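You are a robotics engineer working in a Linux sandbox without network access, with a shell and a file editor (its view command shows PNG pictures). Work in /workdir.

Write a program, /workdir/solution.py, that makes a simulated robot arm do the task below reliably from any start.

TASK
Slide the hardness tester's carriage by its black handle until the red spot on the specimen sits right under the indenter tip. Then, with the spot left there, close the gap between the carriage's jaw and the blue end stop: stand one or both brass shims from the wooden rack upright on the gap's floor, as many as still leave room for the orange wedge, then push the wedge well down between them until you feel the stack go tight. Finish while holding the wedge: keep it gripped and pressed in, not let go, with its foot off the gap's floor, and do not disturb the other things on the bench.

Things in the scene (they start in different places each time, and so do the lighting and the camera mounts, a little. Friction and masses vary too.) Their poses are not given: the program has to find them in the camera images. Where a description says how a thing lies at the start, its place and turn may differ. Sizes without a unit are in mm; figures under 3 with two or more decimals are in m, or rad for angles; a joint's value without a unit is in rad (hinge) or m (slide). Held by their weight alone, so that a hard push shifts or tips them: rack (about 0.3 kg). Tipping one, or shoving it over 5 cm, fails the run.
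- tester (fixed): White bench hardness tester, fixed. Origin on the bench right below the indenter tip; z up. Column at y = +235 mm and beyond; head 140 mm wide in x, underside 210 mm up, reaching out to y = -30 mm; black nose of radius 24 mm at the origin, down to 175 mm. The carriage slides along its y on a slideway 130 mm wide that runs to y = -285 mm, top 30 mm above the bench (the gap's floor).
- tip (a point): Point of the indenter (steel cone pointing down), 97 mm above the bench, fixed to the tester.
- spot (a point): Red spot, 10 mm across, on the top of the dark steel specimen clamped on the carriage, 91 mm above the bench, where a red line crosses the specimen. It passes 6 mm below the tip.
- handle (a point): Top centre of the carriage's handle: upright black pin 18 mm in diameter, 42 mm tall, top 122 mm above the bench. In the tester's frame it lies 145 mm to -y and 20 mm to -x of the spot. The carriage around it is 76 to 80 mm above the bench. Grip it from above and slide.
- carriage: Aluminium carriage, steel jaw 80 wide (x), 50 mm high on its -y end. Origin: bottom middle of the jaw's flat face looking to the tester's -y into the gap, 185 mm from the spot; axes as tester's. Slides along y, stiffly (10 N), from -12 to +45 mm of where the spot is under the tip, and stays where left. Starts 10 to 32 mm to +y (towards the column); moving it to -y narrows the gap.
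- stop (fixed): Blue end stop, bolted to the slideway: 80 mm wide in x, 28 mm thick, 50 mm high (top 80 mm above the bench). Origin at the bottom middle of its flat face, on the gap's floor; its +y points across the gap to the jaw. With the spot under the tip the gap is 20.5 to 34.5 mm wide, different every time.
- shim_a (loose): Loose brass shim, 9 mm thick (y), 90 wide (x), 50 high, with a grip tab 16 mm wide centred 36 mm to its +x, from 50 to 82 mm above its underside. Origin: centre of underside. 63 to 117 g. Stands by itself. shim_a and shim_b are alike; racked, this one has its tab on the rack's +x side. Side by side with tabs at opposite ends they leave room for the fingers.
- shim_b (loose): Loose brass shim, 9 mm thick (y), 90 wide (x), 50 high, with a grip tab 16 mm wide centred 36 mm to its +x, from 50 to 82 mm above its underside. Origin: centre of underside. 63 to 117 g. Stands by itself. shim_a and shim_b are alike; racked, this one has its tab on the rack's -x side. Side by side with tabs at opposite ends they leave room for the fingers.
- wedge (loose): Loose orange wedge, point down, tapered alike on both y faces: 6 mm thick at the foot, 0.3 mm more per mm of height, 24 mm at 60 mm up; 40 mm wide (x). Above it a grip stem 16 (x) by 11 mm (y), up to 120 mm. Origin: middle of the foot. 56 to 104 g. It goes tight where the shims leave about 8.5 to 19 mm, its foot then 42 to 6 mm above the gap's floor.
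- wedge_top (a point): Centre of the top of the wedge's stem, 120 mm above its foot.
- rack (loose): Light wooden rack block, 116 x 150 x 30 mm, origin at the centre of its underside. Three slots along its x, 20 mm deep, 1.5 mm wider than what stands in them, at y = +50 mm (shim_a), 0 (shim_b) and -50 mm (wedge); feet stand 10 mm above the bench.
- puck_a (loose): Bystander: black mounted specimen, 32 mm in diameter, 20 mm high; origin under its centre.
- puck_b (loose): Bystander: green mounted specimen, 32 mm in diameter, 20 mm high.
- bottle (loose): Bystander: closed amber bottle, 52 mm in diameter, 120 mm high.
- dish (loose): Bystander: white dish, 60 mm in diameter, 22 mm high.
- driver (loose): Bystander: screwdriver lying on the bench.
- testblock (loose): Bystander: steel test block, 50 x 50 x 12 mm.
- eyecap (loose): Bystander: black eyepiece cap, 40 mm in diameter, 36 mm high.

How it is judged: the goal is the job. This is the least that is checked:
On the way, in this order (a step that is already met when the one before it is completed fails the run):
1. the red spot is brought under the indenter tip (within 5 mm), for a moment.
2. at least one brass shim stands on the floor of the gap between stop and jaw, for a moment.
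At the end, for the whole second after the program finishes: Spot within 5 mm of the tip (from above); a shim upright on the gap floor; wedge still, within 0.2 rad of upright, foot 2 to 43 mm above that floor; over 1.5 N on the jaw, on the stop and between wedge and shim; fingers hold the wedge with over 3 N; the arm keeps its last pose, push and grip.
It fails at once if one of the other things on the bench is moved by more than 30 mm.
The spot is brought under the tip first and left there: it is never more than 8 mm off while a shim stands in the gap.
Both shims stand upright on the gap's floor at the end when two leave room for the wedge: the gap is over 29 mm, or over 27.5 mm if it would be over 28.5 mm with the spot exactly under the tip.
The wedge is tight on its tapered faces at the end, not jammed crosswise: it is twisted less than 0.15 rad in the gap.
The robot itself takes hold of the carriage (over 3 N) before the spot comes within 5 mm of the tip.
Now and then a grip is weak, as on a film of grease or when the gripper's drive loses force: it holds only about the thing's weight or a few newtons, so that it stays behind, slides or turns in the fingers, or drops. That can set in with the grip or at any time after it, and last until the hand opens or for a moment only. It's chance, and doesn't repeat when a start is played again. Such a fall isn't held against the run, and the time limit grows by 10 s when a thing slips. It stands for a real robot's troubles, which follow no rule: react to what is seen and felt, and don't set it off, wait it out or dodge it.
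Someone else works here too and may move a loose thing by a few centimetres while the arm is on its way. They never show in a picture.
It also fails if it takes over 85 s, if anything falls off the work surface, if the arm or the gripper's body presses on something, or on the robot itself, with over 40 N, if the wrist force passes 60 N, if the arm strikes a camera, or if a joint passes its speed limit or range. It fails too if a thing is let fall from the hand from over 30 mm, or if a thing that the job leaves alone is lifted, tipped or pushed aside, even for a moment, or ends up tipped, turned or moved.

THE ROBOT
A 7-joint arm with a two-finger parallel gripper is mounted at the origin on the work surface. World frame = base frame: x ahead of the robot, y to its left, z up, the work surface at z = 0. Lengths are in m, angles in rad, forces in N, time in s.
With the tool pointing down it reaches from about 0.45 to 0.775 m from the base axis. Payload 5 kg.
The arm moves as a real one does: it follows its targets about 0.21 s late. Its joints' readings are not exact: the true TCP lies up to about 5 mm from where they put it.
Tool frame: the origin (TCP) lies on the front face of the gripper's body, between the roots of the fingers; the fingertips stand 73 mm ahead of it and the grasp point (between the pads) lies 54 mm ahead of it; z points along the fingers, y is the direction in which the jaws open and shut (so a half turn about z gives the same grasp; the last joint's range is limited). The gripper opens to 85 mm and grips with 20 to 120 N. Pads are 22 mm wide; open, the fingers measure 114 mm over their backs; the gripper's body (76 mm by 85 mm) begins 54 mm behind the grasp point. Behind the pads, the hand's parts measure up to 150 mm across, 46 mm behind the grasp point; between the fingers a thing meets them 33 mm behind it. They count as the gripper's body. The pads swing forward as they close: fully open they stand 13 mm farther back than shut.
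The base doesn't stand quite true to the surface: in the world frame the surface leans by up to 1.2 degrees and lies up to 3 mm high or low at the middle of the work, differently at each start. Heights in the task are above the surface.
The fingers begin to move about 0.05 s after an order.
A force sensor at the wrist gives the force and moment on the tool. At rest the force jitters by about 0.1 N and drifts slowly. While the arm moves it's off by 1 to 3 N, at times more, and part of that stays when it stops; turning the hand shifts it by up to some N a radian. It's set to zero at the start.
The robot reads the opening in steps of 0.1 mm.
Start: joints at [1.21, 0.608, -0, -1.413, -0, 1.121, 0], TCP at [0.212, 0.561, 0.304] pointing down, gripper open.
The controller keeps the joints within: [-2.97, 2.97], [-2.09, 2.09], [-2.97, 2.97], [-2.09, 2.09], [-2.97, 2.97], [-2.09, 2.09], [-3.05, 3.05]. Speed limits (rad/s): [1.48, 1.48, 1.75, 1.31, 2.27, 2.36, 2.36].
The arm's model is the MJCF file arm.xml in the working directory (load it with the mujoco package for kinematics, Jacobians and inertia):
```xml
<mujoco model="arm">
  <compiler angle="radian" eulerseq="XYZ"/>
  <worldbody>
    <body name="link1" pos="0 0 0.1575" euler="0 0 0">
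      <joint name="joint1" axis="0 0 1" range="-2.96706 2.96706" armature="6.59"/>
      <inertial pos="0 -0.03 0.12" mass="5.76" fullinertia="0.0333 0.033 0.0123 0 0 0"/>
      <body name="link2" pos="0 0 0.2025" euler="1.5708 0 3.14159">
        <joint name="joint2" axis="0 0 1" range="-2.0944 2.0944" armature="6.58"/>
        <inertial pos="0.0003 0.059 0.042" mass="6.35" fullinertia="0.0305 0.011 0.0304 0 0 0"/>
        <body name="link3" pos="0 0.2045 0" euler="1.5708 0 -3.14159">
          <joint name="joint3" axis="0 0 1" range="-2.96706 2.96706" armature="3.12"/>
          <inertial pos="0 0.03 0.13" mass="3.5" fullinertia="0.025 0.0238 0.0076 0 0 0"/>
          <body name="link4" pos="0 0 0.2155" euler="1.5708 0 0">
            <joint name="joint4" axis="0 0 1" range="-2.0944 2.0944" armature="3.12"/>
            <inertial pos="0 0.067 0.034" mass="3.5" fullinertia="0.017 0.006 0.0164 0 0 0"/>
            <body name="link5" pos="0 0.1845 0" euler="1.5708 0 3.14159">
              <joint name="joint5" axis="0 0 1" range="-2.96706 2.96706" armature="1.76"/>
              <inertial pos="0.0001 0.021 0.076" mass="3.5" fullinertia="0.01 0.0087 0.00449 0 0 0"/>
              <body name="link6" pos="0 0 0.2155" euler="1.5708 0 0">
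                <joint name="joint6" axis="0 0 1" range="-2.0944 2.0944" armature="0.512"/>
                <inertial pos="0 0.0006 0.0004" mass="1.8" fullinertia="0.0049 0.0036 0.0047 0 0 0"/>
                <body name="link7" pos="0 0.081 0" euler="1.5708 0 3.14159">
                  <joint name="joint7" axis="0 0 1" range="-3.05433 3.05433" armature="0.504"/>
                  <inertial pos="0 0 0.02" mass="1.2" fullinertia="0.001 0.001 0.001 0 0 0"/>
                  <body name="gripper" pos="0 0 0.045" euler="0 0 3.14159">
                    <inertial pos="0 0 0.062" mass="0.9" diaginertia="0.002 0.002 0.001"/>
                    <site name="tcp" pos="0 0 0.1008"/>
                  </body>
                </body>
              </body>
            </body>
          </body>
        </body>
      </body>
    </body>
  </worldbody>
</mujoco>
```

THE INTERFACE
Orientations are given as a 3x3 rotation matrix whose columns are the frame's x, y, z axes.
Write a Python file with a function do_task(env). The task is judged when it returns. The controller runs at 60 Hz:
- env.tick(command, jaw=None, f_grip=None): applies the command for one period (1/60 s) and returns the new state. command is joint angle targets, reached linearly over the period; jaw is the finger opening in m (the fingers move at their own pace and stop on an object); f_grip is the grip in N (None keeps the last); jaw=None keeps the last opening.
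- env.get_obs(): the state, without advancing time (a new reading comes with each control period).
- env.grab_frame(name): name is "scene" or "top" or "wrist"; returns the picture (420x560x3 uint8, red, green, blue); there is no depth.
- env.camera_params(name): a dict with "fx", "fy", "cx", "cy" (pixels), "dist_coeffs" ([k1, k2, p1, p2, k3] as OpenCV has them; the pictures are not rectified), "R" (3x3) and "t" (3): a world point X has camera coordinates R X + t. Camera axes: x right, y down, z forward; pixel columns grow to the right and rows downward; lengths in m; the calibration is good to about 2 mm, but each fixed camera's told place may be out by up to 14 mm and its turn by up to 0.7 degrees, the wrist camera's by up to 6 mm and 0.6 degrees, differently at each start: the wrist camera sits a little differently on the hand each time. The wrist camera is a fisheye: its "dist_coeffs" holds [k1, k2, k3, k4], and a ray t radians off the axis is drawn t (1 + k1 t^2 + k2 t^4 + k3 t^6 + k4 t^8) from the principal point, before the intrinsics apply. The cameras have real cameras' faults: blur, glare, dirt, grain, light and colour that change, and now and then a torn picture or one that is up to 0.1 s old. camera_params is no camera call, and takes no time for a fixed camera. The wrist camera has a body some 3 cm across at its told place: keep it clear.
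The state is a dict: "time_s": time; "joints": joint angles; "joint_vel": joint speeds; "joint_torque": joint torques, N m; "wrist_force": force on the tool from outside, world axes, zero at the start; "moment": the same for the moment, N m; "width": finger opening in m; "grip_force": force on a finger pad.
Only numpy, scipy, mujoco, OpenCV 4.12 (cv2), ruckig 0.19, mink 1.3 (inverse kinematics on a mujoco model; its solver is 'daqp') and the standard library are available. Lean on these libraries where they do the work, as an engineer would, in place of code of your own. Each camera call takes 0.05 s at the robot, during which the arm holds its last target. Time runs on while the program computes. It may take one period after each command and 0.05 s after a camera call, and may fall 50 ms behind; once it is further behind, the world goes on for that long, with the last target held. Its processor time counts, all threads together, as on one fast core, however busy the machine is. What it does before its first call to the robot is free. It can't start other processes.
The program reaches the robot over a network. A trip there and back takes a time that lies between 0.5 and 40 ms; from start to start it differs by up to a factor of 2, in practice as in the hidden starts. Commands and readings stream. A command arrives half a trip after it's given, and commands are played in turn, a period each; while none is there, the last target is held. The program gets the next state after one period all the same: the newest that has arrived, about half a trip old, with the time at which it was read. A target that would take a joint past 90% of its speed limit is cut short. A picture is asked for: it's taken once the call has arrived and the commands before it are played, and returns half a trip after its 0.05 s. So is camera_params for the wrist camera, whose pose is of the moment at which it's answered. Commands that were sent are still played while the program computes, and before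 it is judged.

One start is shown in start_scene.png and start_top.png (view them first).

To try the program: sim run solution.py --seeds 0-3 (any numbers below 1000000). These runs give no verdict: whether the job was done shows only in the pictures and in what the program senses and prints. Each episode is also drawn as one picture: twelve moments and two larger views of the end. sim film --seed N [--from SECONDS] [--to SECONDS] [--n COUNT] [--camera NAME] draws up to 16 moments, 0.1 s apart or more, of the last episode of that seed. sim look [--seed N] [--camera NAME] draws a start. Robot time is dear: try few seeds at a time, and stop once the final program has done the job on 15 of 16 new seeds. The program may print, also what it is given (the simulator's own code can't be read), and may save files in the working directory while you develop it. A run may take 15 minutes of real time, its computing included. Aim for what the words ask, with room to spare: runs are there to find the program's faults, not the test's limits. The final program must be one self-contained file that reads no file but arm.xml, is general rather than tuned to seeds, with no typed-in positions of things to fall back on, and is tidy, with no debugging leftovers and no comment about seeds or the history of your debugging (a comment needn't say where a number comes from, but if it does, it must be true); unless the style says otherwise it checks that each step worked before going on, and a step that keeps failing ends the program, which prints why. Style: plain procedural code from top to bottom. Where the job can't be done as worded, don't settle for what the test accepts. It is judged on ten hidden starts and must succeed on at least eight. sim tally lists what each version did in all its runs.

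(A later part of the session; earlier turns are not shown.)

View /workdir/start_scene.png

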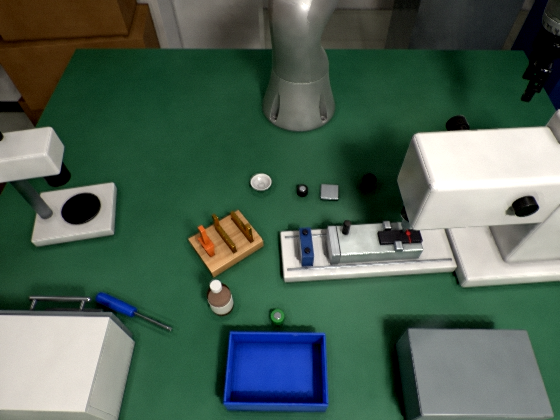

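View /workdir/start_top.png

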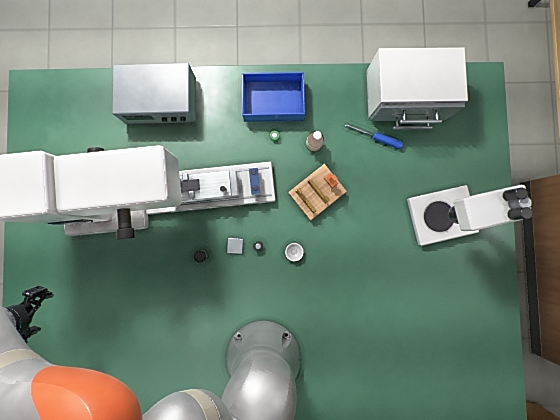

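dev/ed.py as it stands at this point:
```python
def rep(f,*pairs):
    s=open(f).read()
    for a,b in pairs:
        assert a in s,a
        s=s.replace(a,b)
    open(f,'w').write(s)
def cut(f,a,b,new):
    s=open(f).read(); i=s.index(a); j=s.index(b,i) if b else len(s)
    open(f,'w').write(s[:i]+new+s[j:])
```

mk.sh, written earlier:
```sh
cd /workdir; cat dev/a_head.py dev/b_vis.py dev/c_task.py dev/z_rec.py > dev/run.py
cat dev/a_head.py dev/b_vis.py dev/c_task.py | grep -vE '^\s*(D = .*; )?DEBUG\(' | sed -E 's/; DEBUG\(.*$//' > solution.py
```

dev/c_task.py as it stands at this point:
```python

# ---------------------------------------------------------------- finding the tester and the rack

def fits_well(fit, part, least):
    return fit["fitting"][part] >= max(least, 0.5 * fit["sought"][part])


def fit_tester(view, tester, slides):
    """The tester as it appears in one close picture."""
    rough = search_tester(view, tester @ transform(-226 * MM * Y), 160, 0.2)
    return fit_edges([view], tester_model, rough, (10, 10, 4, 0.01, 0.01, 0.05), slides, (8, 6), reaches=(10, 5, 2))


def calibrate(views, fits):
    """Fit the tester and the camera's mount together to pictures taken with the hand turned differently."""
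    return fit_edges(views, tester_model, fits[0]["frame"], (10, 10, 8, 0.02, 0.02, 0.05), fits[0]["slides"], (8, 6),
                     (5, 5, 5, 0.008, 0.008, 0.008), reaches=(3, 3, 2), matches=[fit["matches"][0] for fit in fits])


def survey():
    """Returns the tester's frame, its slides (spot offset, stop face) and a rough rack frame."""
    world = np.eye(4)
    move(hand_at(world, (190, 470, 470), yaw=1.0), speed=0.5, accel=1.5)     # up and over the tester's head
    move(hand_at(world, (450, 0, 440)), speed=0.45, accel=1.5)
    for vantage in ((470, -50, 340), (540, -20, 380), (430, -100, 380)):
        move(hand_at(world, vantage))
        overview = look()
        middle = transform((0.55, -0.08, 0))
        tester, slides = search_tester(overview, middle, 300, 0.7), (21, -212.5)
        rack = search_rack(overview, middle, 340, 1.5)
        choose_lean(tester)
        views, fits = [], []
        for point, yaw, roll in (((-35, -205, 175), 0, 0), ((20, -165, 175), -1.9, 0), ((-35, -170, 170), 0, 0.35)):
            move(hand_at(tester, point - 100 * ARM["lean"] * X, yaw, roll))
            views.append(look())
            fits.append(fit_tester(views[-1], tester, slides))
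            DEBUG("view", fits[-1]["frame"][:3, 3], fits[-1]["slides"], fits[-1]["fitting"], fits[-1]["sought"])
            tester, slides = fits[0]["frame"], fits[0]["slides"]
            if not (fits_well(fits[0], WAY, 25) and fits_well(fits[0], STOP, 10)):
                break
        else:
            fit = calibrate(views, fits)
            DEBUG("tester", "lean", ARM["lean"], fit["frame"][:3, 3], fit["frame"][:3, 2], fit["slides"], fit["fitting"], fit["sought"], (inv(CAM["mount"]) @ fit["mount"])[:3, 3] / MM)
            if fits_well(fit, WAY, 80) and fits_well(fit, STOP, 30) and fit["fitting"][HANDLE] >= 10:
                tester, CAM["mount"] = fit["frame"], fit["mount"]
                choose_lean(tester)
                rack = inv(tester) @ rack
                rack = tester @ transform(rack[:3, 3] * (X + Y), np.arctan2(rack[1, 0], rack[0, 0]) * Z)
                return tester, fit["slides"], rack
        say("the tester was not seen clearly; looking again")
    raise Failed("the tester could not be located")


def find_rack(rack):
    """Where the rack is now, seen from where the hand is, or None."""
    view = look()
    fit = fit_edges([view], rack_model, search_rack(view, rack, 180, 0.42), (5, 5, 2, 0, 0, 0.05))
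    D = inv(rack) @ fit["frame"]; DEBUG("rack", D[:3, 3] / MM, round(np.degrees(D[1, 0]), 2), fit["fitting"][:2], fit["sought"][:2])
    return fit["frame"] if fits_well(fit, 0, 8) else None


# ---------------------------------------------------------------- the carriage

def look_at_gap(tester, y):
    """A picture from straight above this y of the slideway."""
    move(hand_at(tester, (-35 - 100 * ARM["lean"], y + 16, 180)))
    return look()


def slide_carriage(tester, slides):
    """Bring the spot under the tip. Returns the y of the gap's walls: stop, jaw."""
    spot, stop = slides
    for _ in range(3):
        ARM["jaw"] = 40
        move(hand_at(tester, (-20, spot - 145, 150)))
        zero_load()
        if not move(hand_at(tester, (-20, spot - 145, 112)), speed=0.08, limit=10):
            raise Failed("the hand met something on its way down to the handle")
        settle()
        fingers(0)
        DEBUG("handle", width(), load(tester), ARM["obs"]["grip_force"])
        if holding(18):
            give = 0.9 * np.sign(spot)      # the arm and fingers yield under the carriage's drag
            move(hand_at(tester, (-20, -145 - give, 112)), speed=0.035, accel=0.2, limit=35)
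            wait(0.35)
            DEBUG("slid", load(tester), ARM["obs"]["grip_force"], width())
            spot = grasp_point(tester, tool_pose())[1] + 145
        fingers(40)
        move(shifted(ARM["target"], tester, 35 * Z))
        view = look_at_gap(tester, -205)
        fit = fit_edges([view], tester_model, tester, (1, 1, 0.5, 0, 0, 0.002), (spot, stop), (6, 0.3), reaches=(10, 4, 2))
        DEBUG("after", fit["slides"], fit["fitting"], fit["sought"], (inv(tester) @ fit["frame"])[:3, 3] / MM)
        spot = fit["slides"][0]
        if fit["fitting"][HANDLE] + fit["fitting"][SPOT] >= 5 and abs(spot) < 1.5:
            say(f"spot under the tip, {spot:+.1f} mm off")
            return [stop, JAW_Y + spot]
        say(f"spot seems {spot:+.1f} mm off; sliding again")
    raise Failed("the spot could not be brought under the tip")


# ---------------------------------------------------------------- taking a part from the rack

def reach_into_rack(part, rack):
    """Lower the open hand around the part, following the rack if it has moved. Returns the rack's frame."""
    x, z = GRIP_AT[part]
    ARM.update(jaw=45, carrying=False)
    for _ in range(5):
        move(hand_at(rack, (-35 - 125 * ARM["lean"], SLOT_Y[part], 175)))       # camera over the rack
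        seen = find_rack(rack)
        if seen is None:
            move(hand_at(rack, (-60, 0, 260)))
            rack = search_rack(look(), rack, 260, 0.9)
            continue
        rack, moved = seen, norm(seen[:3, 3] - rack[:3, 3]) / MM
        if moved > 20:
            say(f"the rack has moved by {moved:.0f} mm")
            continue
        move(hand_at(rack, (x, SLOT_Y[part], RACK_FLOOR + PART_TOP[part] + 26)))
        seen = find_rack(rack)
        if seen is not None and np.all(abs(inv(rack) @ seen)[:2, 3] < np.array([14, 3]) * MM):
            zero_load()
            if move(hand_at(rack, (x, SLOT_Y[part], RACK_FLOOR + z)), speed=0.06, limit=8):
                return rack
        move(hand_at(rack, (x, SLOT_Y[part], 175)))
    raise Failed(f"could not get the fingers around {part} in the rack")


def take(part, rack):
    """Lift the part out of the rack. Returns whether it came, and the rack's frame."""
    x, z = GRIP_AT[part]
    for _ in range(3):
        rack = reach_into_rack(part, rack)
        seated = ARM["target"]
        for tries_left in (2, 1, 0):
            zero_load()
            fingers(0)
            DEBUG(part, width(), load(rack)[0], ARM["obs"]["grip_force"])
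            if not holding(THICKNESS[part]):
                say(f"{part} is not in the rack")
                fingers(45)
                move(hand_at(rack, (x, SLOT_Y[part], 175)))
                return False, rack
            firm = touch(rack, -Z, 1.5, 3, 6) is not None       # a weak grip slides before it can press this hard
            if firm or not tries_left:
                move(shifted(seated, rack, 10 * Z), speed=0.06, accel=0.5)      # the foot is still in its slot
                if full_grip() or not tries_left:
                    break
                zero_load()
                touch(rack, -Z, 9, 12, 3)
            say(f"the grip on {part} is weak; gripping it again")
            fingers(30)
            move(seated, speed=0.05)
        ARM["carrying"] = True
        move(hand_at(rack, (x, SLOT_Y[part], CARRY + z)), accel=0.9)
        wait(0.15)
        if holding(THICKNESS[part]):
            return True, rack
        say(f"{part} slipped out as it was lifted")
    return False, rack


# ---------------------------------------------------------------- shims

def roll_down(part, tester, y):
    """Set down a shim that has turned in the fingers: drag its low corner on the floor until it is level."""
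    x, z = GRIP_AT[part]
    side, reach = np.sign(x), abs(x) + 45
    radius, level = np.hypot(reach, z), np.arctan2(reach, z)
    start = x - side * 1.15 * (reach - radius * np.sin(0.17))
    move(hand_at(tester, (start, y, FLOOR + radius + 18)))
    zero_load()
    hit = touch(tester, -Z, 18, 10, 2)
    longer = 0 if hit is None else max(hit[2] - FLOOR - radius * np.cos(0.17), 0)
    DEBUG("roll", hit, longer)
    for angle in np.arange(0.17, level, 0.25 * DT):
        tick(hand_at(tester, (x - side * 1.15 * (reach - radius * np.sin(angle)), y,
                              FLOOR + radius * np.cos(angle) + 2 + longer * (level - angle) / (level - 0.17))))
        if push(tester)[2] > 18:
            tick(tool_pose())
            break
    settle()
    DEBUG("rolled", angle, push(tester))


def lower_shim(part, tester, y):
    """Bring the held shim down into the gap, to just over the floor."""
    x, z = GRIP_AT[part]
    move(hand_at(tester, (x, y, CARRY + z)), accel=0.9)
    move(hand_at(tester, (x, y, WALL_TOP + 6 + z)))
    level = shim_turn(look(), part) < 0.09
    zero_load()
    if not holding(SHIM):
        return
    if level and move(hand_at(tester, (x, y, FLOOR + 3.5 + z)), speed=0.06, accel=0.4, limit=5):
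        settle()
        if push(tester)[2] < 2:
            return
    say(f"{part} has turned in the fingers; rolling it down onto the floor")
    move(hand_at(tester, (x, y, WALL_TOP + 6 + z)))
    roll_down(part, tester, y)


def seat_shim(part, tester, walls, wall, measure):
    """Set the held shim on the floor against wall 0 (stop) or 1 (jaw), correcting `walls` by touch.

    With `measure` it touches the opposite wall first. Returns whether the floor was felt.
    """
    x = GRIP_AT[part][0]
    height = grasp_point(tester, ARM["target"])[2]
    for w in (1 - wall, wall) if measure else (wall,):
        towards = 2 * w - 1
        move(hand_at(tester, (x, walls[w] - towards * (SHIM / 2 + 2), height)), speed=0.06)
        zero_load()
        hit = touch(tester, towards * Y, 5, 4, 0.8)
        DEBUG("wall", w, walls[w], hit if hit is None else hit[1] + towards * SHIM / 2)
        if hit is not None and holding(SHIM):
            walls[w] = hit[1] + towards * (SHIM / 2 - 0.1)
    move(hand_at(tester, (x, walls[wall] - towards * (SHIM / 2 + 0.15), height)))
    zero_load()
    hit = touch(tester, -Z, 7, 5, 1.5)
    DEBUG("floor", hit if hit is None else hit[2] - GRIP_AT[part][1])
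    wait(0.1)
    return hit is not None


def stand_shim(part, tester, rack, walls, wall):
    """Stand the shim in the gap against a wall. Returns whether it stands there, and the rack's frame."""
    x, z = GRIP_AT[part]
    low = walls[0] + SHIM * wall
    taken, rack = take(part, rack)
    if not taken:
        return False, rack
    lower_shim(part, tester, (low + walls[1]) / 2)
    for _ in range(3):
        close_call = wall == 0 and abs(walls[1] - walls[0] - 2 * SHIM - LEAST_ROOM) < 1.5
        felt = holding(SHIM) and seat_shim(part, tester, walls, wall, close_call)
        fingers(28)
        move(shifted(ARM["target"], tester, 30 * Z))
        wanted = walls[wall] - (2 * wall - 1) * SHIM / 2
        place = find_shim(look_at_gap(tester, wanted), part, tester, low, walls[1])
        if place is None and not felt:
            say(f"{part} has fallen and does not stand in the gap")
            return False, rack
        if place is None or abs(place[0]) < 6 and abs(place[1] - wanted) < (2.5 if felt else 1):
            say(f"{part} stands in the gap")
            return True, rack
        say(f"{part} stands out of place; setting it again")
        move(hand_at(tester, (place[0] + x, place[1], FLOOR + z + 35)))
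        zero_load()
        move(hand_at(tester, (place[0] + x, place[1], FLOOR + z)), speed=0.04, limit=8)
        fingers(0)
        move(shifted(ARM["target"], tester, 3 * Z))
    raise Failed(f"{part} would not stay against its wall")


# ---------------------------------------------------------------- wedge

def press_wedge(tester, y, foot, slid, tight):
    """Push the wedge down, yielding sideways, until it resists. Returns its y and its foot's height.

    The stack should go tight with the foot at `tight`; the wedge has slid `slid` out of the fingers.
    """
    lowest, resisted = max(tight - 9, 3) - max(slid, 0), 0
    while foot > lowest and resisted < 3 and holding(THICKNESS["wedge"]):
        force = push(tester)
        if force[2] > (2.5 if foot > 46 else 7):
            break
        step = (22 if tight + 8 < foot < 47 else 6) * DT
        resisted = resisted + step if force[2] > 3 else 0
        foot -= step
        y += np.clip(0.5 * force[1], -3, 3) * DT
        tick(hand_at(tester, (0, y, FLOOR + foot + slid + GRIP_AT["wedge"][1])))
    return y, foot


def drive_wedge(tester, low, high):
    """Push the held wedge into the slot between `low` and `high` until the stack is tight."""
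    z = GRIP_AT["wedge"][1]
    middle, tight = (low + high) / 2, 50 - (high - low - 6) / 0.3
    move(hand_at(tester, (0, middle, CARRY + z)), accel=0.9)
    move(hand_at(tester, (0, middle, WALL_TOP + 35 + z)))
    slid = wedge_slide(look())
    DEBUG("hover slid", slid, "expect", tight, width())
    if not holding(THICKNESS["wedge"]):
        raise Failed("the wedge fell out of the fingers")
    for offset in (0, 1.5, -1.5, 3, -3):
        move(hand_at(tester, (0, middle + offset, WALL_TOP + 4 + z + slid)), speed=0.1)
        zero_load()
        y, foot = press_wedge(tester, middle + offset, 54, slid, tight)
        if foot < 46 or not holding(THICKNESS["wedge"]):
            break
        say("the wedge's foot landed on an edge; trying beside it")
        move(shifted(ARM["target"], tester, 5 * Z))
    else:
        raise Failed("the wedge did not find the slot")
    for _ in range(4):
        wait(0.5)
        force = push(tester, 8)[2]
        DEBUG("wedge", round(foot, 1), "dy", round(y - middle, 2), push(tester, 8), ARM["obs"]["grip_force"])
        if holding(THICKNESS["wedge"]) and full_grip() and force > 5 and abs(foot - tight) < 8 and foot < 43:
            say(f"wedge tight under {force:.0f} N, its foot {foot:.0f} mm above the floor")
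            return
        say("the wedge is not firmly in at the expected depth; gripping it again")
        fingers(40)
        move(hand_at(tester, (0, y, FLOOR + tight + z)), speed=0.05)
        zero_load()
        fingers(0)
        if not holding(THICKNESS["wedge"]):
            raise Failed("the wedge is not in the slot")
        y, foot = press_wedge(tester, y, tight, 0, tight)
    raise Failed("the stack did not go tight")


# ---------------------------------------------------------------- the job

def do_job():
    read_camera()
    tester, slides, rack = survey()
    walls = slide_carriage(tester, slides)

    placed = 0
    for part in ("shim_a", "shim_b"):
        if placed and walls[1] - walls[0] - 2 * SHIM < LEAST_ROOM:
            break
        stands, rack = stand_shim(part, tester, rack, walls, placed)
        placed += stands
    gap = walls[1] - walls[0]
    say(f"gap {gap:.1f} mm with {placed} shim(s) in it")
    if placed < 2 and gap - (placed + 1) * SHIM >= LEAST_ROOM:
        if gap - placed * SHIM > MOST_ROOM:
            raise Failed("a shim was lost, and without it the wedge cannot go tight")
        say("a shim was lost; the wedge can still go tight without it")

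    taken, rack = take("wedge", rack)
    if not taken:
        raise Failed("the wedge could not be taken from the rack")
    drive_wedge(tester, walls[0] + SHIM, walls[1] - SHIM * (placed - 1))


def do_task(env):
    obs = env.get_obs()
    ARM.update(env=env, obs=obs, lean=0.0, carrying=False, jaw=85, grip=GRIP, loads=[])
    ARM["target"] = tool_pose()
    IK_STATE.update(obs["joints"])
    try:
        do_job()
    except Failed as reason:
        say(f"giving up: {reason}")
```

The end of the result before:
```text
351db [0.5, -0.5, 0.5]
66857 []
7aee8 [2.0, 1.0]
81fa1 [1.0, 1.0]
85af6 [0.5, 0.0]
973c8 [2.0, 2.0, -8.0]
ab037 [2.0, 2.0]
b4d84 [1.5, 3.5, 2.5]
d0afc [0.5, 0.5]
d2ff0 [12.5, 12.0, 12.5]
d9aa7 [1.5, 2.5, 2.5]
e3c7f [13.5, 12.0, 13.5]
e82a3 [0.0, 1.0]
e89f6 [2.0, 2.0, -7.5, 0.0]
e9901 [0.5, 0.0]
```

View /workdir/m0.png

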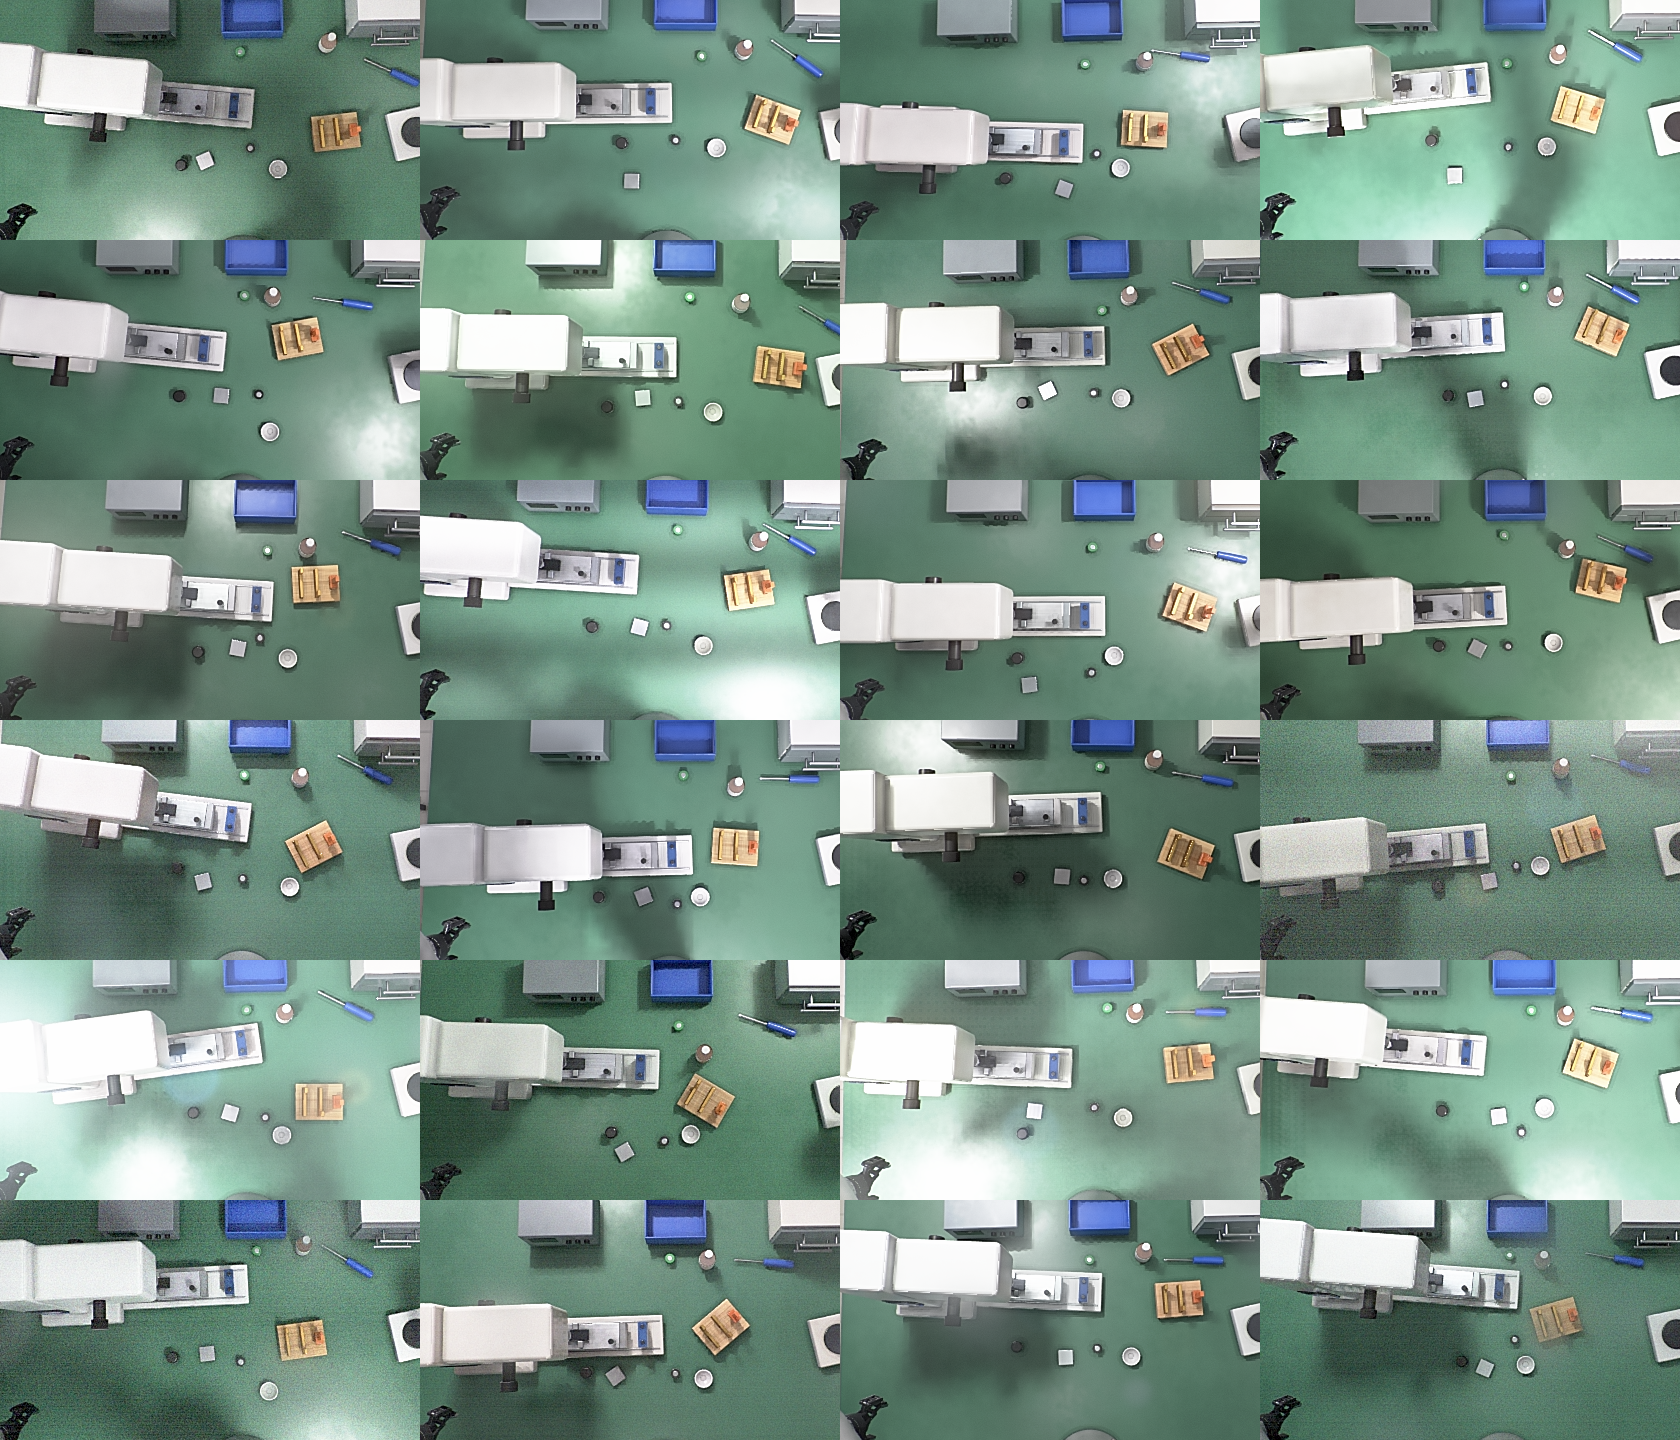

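```bash
cd /workdir; cat > dev/hook_turn.py <<'E'
_take=take
def take(part,rack):
    rack=rack@transform((0.03,-0.035,0),(0,0,0.25))
    if part=='shim_b': return _take(part,rack)
    if part=='wedge':
        GRIP_AT['wedge']=(0,113); r=_take(part,rack); GRIP_AT['wedge']=(0,98); return r
    lean=ARM['lean']; extra=0.4
    rack=reach_into_rack(part,rack); x,z=GRIP_AT[part]
    ARM['lean']=lean+extra; move(hand_at(rack,(x,SLOT_Y[part],RACK_FLOOR+z+1)),speed=0.2); settle(); fingers(0)
    move(hand_at(rack,(x,SLOT_Y[part],165+z)),speed=0.2); ARM['lean']=lean; move(hand_at(rack,(x,SLOT_Y[part],165+z)))
    return True,rack
_low=lower_shim
def lower_shim(part,tester,y):
    _low(part,tester,y)
    if part=='shim_b':
        move(shifted(ARM['target'],tester,np.array([-14,0,15.]))); settle(); fingers(14); move(shifted(ARM['target'],tester,25*Z)); fingers(0)
_dw=drive_wedge
def drive_wedge(t,l,h): _dw(t,l+3.2,h+3.2)
E
cat dev/run.py dev/hook_turn.py > dev/run_t.py; sim run dev/run_t.py --seeds 8 | grep -v ' view '; sim run dev/run.py --seeds 105,121,9 | grep -v ' view '
```

```text
seed 8: ran (55.98 s, 0.17 s of it while the program computed)
  peaks (forces smoothed over 0.04 s; joint_speed as a share of its limit): {'wrist_N': 24.66, 'joint_speed': 0.89}
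  printed:
    id 85af6
          .  9.6 tester lean 0.0 [ 0.492  0.243 -0.001] [0.018 0.    1.   ] [  13.013 -213.422] [227 136  54   7] [227 138  58   8] [ 1.594 -0.8   -2.535]
          . 11.8 handle 16.94 [[-1.029 -1.122  4.291] [-0.333  0.239 -0.004]] 29.14
          . 12.7 slid [[-1.955 10.019  4.859] [ 1.964  0.419 -0.011]] 29.39 16.94
          . 14.6 after [   0.137 -213.4  ] [68 23 22  6] [69 23 22  6] [-0.013 -0.29   0.018]
    [ 14.6 s] spot under the tip, +0.1 mm off
          . 16.4 rack [-19.964  32.722   1.01 ] -13.57 [43  0] [43  0]
    [ 16.4 s] the rack has moved by 38 mm
          . 17.5 rack [-0.295 -0.052  0.052] 0.03 [81  0] [81  0]
          . 18.6 rack [4.005 0.109 0.524] -0.07 [22  0] [22  0]
          . 25.1 turn 0.41 0.09556551157341649 30.98
    [ 25.2 s] shim_a has turned in the fingers; rolling it down onto the floor
          . 28.2 roll None 0
          . 31.5 rolled 0.82 [-5.581  0.047 13.102]
          . 32.8 wall 0 -213.42 -211.27
          . 33.8 floor 32.5
          . 35.8 shim seen [   0.    -205.922   30.   ] 1.0 0.9896065
    [ 35.8 s] shim_a stands in the gap
    [ 35.8 s] gap 26.3 mm with 1 shim(s) in it
          . 37.9 rack [-19.897  41.606   0.181] -14.17 [11  0] [11  0]
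    [ 37.9 s] the rack has moved by 46 mm
          . 39.0 rack [-0.647  0.129 -0.314] -0.01 [85  0] [85  0]
          . 40.0 rack [ 0.331 -0.066  0.139] 0.14 [27  0] [27  0]
          . 41.5 wedge 10.22 [-0.319  0.516  1.844] 32.97
          . 45.5 hover slid 15.5 expect 12.3 10.22
          . 48.9 wedge 23.2 dy -0.68 [-0.351 -5.683  4.167] 33.33
    [ 48.9 s] the wedge is not firmly in at the expected depth; gripping it again
          . 52.6 wedge 3.2 dy -2.88 [ 0.027 -1.377  0.341] 4.35
    [ 52.6 s] the wedge is not firmly in at the expected depth; gripping it again
          . 54.6 wedge 11.4 dy -3.1 [-2.959 -2.216 24.244] 34.9
    [ 54.6 s] wedge tight under 24 N, its foot 11 mm above the floor
    end 54.65
    WEAK [(np.float64(29.7), np.float64(30.0), 5.9), (np.float64(50.8), np.float64(52.7), 4.3)] q4 -1.926
seed 8 drawn, picture: /workdir/pics/film_24_8.png
1 run
seed 105: ran (60.98 s, 0.21 s of it while the program computed)
  peaks (forces smoothed over 0.04 s; joint_speed as a share of its limit): {'wrist_N': 20.44, 'joint_speed': 0.89}
  printed:
    id 3fb10
          .  9.6 tester lean 0.0 [0.501 0.254 0.003] [ 0.013 -0.001  1.   ] [  22.325 -216.708] [228 125  42   0] [228 133  51   0] [-4.863  1.245 -1.48 ]
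          . 11.9 handle 16.94 [[-1.404  3.366  5.462] [ 0.574  0.33   0.036]] 29.15
          . 13.1 slid [[-2.609 10.15   7.594] [ 1.997  0.628  0.033]] 29.49 16.94
          . 15.0 after [  -0.528 -216.667] [94 28 19  6] [94 28 22  6] [ 0.08  -0.272 -0.076]
    [ 15.0 s] spot under the tip, -0.5 mm off
          . 16.9 rack [ -4.088 -10.366   0.793] -0.62 [81  0] [81  0]
          . 18.1 rack [ 8.002 -0.051  0.198] -0.1 [20  0] [22  0]
          . 19.6 shim_a 8.32 [ 0.119 -0.351  1.928] 31.73
    [ 20.4 s] the grip on shim_a is weak; gripping it again
          . 21.4 shim_a 8.32 [ 0.367 -0.086  1.785] 31.73
          . 25.5 turn -0.01000000000000005 0.1 31.39
          . 28.1 wall 0 -216.71 -216.61
          . 29.1 floor 30.17
          . 31.2 shim seen [  -1.    -212.208   30.   ] 1.0 1.0
    [ 31.2 s] shim_a stands in the gap
          . 33.2 rack [0.049 0.182 0.297] -0.01 [80  0] [80  0]
          . 34.2 rack [ 0.302  0.09  -0.266] -0.0 [64  0] [64  0]
          . 35.8 shim_b 8.32 [-0.658  0.593  3.083] 31.65
          . 39.8 turn 0.019999999999999934 0.08325721807583857 31.08
          . 42.5 wall 1 -185.53 -184.98
          . 43.6 floor 30.42
          . 45.5 shim seen [   0.    -190.507   30.   ] 1.0 1.0
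    [ 45.5 s] shim_b stands in the gap
    [ 45.5 s] gap 31.4 mm with 2 shim(s) in it
          . 47.7 rack [0.094 0.163 0.007] -0.0 [85  0] [85  0]
          . 48.6 rack [ 0.227 -0.099 -0.078] -0.02 [45  0] [45  0]
          . 50.4 wedge 10.66 [ 0.03  -0.024  0.998] 31.65
          . 54.5 hover slid 1.5 expect 25.23 10.66
          . 59.6 wedge 21.0 dy 0.04 [-1.364 -0.262 14.341] 33.42
    [ 59.6 s] wedge tight under 14 N, its foot 21 mm above the floor
    end 59.65
    WEAK [(np.float64(19.8), np.float64(20.4), 1.8)] q4 -1.908
seed 121: ran (42.85 s, 0.11 s of it while the program computed)
  peaks (forces smoothed over 0.04 s; joint_speed as a share of its limit): {'wrist_N': 15.0, 'joint_speed': 0.89}
  printed:
    id 901ce
          .  9.6 tester lean 0.003507592436168005 [0.461 0.278 0.002] [ 0.002 -0.004  1.   ] [  13.876 -208.78 ] [206 124  38   5] [206 133  55   6] [-3.528  3.2   -0.084]
          . 11.8 handle 16.94 [[-0.905  1.781  4.306] [ 0.321  0.258  0.013]] 29.13
          . 12.7 slid [[-1.714 10.189  2.121] [ 2.049  0.369 -0.013]] 29.18 16.94
          . 14.6 after [  -0.203 -208.778] [94 28 18  6] [94 28 22  6] [-0.089 -0.21   0.079]
    [ 14.6 s] spot under the tip, -0.2 mm off
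          . 16.2 rack [-4.079  5.387 -0.158] -1.77 [81  0] [81  0]
          . 17.4 rack [ 7.998 -0.394 -0.074] -0.16 [20  0] [22  0]
          . 18.9 shim_a 8.32 [-0.293  0.012  1.8  ] 32.05
          . 22.4 turn -0.01000000000000005 0.08514953125268221 31.72
          . 24.9 wall 0 -208.78 -208.65
          . 26.0 floor 30.39
          . 28.0 shim seen [   0.   -203.78   30.  ] 1.0 0.910637
    [ 28.0 s] shim_a stands in the gap
    [ 28.0 s] gap 23.3 mm with 1 shim(s) in it
          . 29.8 rack [ 0.045 -0.339  0.506] -0.02 [85  0] [85  0]
          . 30.8 rack [ 0.339 -0.152  0.272] 0.02 [45  0] [45  0]
          . 32.5 wedge 10.66 [-0.169  0.581  1.6  ] 32.11
          . 36.3 hover slid 2.0 expect 22.19 10.66
          . 41.5 wedge 17.7 dy 0.01 [-1.746 -0.552 15.687] 33.91
    [ 41.5 s] wedge tight under 16 N, its foot 18 mm above the floor
    end 41.525
    WEAK [] q4 -2.009
seed 9: ran (43.81 s, 0.21 s of it while the program computed)
  peaks (forces smoothed over 0.04 s; joint_speed as a share of its limit): {'wrist_N': 15.59, 'joint_speed': 0.89}
  printed:
    id 973c8
          .  9.9 tester lean 0.0 [ 0.516  0.318 -0.005] [0.019 0.007 1.   ] [  10.493 -206.802] [172 119  42   0] [226 120  58   9] [-2.288 -1.117 -1.418]
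          . 12.1 handle 16.94 [[-1.247  1.251  2.901] [ 0.185  0.202  0.007]] 29.15
          . 13.0 slid [[-1.762  9.942  2.086] [ 1.972  0.297 -0.   ]] 29.26 16.94
          . 15.0 after [   0.101 -206.816] [65 23 22  3] [69 23 22  6] [ 0.024 -0.262 -0.001]
    [ 15.0 s] spot under the tip, +0.1 mm off
          . 16.6 rack [-2.889 -1.547  0.921] -0.76 [80  0] [80  0]
          . 17.9 rack [4.005 0.006 0.542] -0.07 [22  0] [22  0]
          . 19.4 shim_a 8.32 [0.092 0.359 1.728] 31.84
          . 23.3 turn -0.01000000000000005 0.026327827479690313 31.45
          . 25.9 wall 0 -206.8 -206.68
          . 26.8 floor 30.9
          . 28.9 shim seen [  -1.    -201.802   30.   ] 1.0 1.0
    [ 28.9 s] shim_a stands in the gap
    [ 28.9 s] gap 21.7 mm with 1 shim(s) in it
          . 30.9 rack [-0.473  0.61  -0.237] -0.03 [85  0] [85  0]
          . 31.9 rack [ 0.525 -0.067  0.462] -0.07 [45  0] [45  0]
          . 33.7 wedge 10.66 [-0.358 -0.013  1.372] 31.77
          . 37.6 hover slid 2.0 expect 27.73 10.66
          . 42.5 wedge 24.5 dy -0.12 [-2.403 -0.923 15.872] 33.57
    [ 42.5 s] wedge tight under 16 N, its foot 25 mm above the floor
    end 42.4667
    WEAK [] q4 -1.902
seed 9 drawn, picture: /workdir/pics/film_27_9.png
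seed 105 drawn, picture: /workdir/pics/film_27_105.png
seed 121 drawn, picture: /workdir/pics/film_27_121.png
3 run
```

```bash
cd /workdir; python - <<'E'
import sys; sys.path.insert(0,'dev')
from ed import *
rep('dev/c_task.py',
('''    settle()
    DEBUG("rolled", angle, push(tester))
''','''    settle()
    DEBUG("rolled", angle, push(tester))
    move(shifted(ARM["target"], tester, 3 * Z))
'''),
('''        zero_load()
        hit = touch(tester, towards * Y, 5, 4, 0.8)
        DEBUG("wall", w, walls[w], hit if hit is None else hit[1] + towards * SHIM / 2)
        if hit is not None and holding(SHIM):
            walls[w] = hit[1] + towards * (SHIM / 2 - 0.1)
''','''        zero_load()
        hit = touch(tester, towards * Y, 4.5, 4, 1.0)
        DEBUG("wall", w, walls[w], hit if hit is None else hit[1] + towards * SHIM / 2)
        if hit is not None and holding(SHIM) and full_grip():
            felt = hit[1] + towards * (SHIM / 2 - 0.1)
            if abs(felt - walls[w]) < 1.3:      # further from what was seen, it was not the wall
                walls[w] = felt
'''),
('''    while foot > lowest and resisted < 3 and holding(THICKNESS["wedge"]):
        force = push(tester)
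        if force[2] > (2.5 if foot > 46 else 7):
            break
        step = (22 if tight + 8 < foot < 47 else 6) * DT
''','''    for _ in range(round(10 / DT)):
        force = push(tester)
        if force[2] > (2.5 if foot > 46 else 7) or resisted > 3 or foot < lowest or not holding(THICKNESS["wedge"]):
            break
        step = (0 if abs(force[1]) > 2.5 else 22 if tight + 8 < foot < 47 else 6) * DT
'''))
E
sh dev/mk.sh; cat dev/run.py dev/hook_turn.py > dev/run_t.py; sim run dev/run_t.py --seeds 8 | grep -v ' view '
```

```text
seed 8: ran (74.38 s, 0.17 s of it while the program computed)
  peaks (forces smoothed over 0.04 s; joint_speed as a share of its limit): {'wrist_N': 18.81, 'joint_speed': 0.89}
  printed:
    id 85af6
          .  9.5 tester lean 0.0 [ 0.492  0.243 -0.001] [0.018 0.    1.   ] [  12.994 -213.428] [227 136  54   7] [227 138  58   8] [ 1.607 -0.757 -2.516]
          . 11.8 handle 16.94 [[-1.022 -0.829  4.233] [-0.276  0.233 -0.009]] 29.13
          . 12.7 slid [[-1.977 10.021  4.923] [ 1.959  0.42  -0.012]] 29.39 16.94
          . 14.6 after [   0.103 -213.406] [68 23 22  6] [69 23 22  6] [-0.003 -0.293  0.014]
    [ 14.6 s] spot under the tip, +0.1 mm off
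          . 16.4 rack [-19.966  32.71    1.001] -13.56 [43  0] [43  0]
    [ 16.4 s] the rack has moved by 38 mm
          . 17.5 rack [-0.3   -0.041  0.075] 0.03 [81  0] [81  0]
          . 18.6 rack [4.004 0.101 0.498] -0.09 [22  0] [22  0]
          . 25.0 turn 0.41 0.0945218046545051 30.97
    [ 25.2 s] shim_a has turned in the fingers; rolling it down onto the floor
          . 28.2 roll None 0
          . 31.5 rolled 0.82 [-2.062 -0.015  2.515]
          . 32.9 wall 0 -213.43 -213.47
          . 33.8 floor 32.95
          . 35.8 shim seen [   0.    -208.428   30.   ] 1.0 0.94556487
    [ 35.8 s] shim_a stands in the gap
          . 37.8 rack [-19.889  41.535   0.308] -14.18 [51  0] [51  0]
    [ 37.8 s] the rack has moved by 46 mm
          . 38.9 rack [-0.51  -0.023 -0.34 ] -0.05 [78  0] [78  0]
          . 39.9 rack [ 0.048  0.298 -0.08 ] -0.01 [61  0] [61  0]
          . 41.4 shim_b 8.32 [-1.206  0.865  3.468] 31.74
          . 45.4 turn 0.009999999999999953 0.09336381242610514 31.08
          . 50.0 shim seen [ -17.    -194.873   30.   ] 0.9666344 0.7444508
    [ 50.0 s] shim_b stands out of place; setting it again
          . 53.7 wall 1 -184.9 -184.92
          . 54.7 floor 30.21
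          . 56.6 shim seen [  -4.    -190.873   30.   ] 1.0 1.0
    [ 56.6 s] shim_b stands in the gap
    [ 56.6 s] gap 28.4 mm with 2 shim(s) in it
          . 58.8 rack [-19.972  41.311   0.151] -14.09 [11  0] [11  0]
    [ 58.8 s] the rack has moved by 46 mm
          . 59.8 rack [-0.607  0.135 -0.272] -0.04 [85  0] [85  0]
          . 60.8 rack [ 0.313 -0.074  0.135] 0.15 [27  0] [27  0]
          . 62.3 wedge 10.22 [-0.277  0.547  1.834] 32.74
          . 66.3 hover slid 15.5 expect 35.49 10.22
    [ 67.6 s] the wedge's foot landed on an edge; trying beside it
    [ 68.9 s] the wedge's foot landed on an edge; trying beside it
          . 73.0 wedge 34.3 dy -3.15 [-1.204 -1.017 15.936] 34.49
    [ 73.0 s] wedge tight under 16 N, its foot 34 mm above the floor
    end 73.05
    WEAK [] q4 -1.944
seed 8 drawn, picture: /workdir/pics/film_28_8.png
1 run
```

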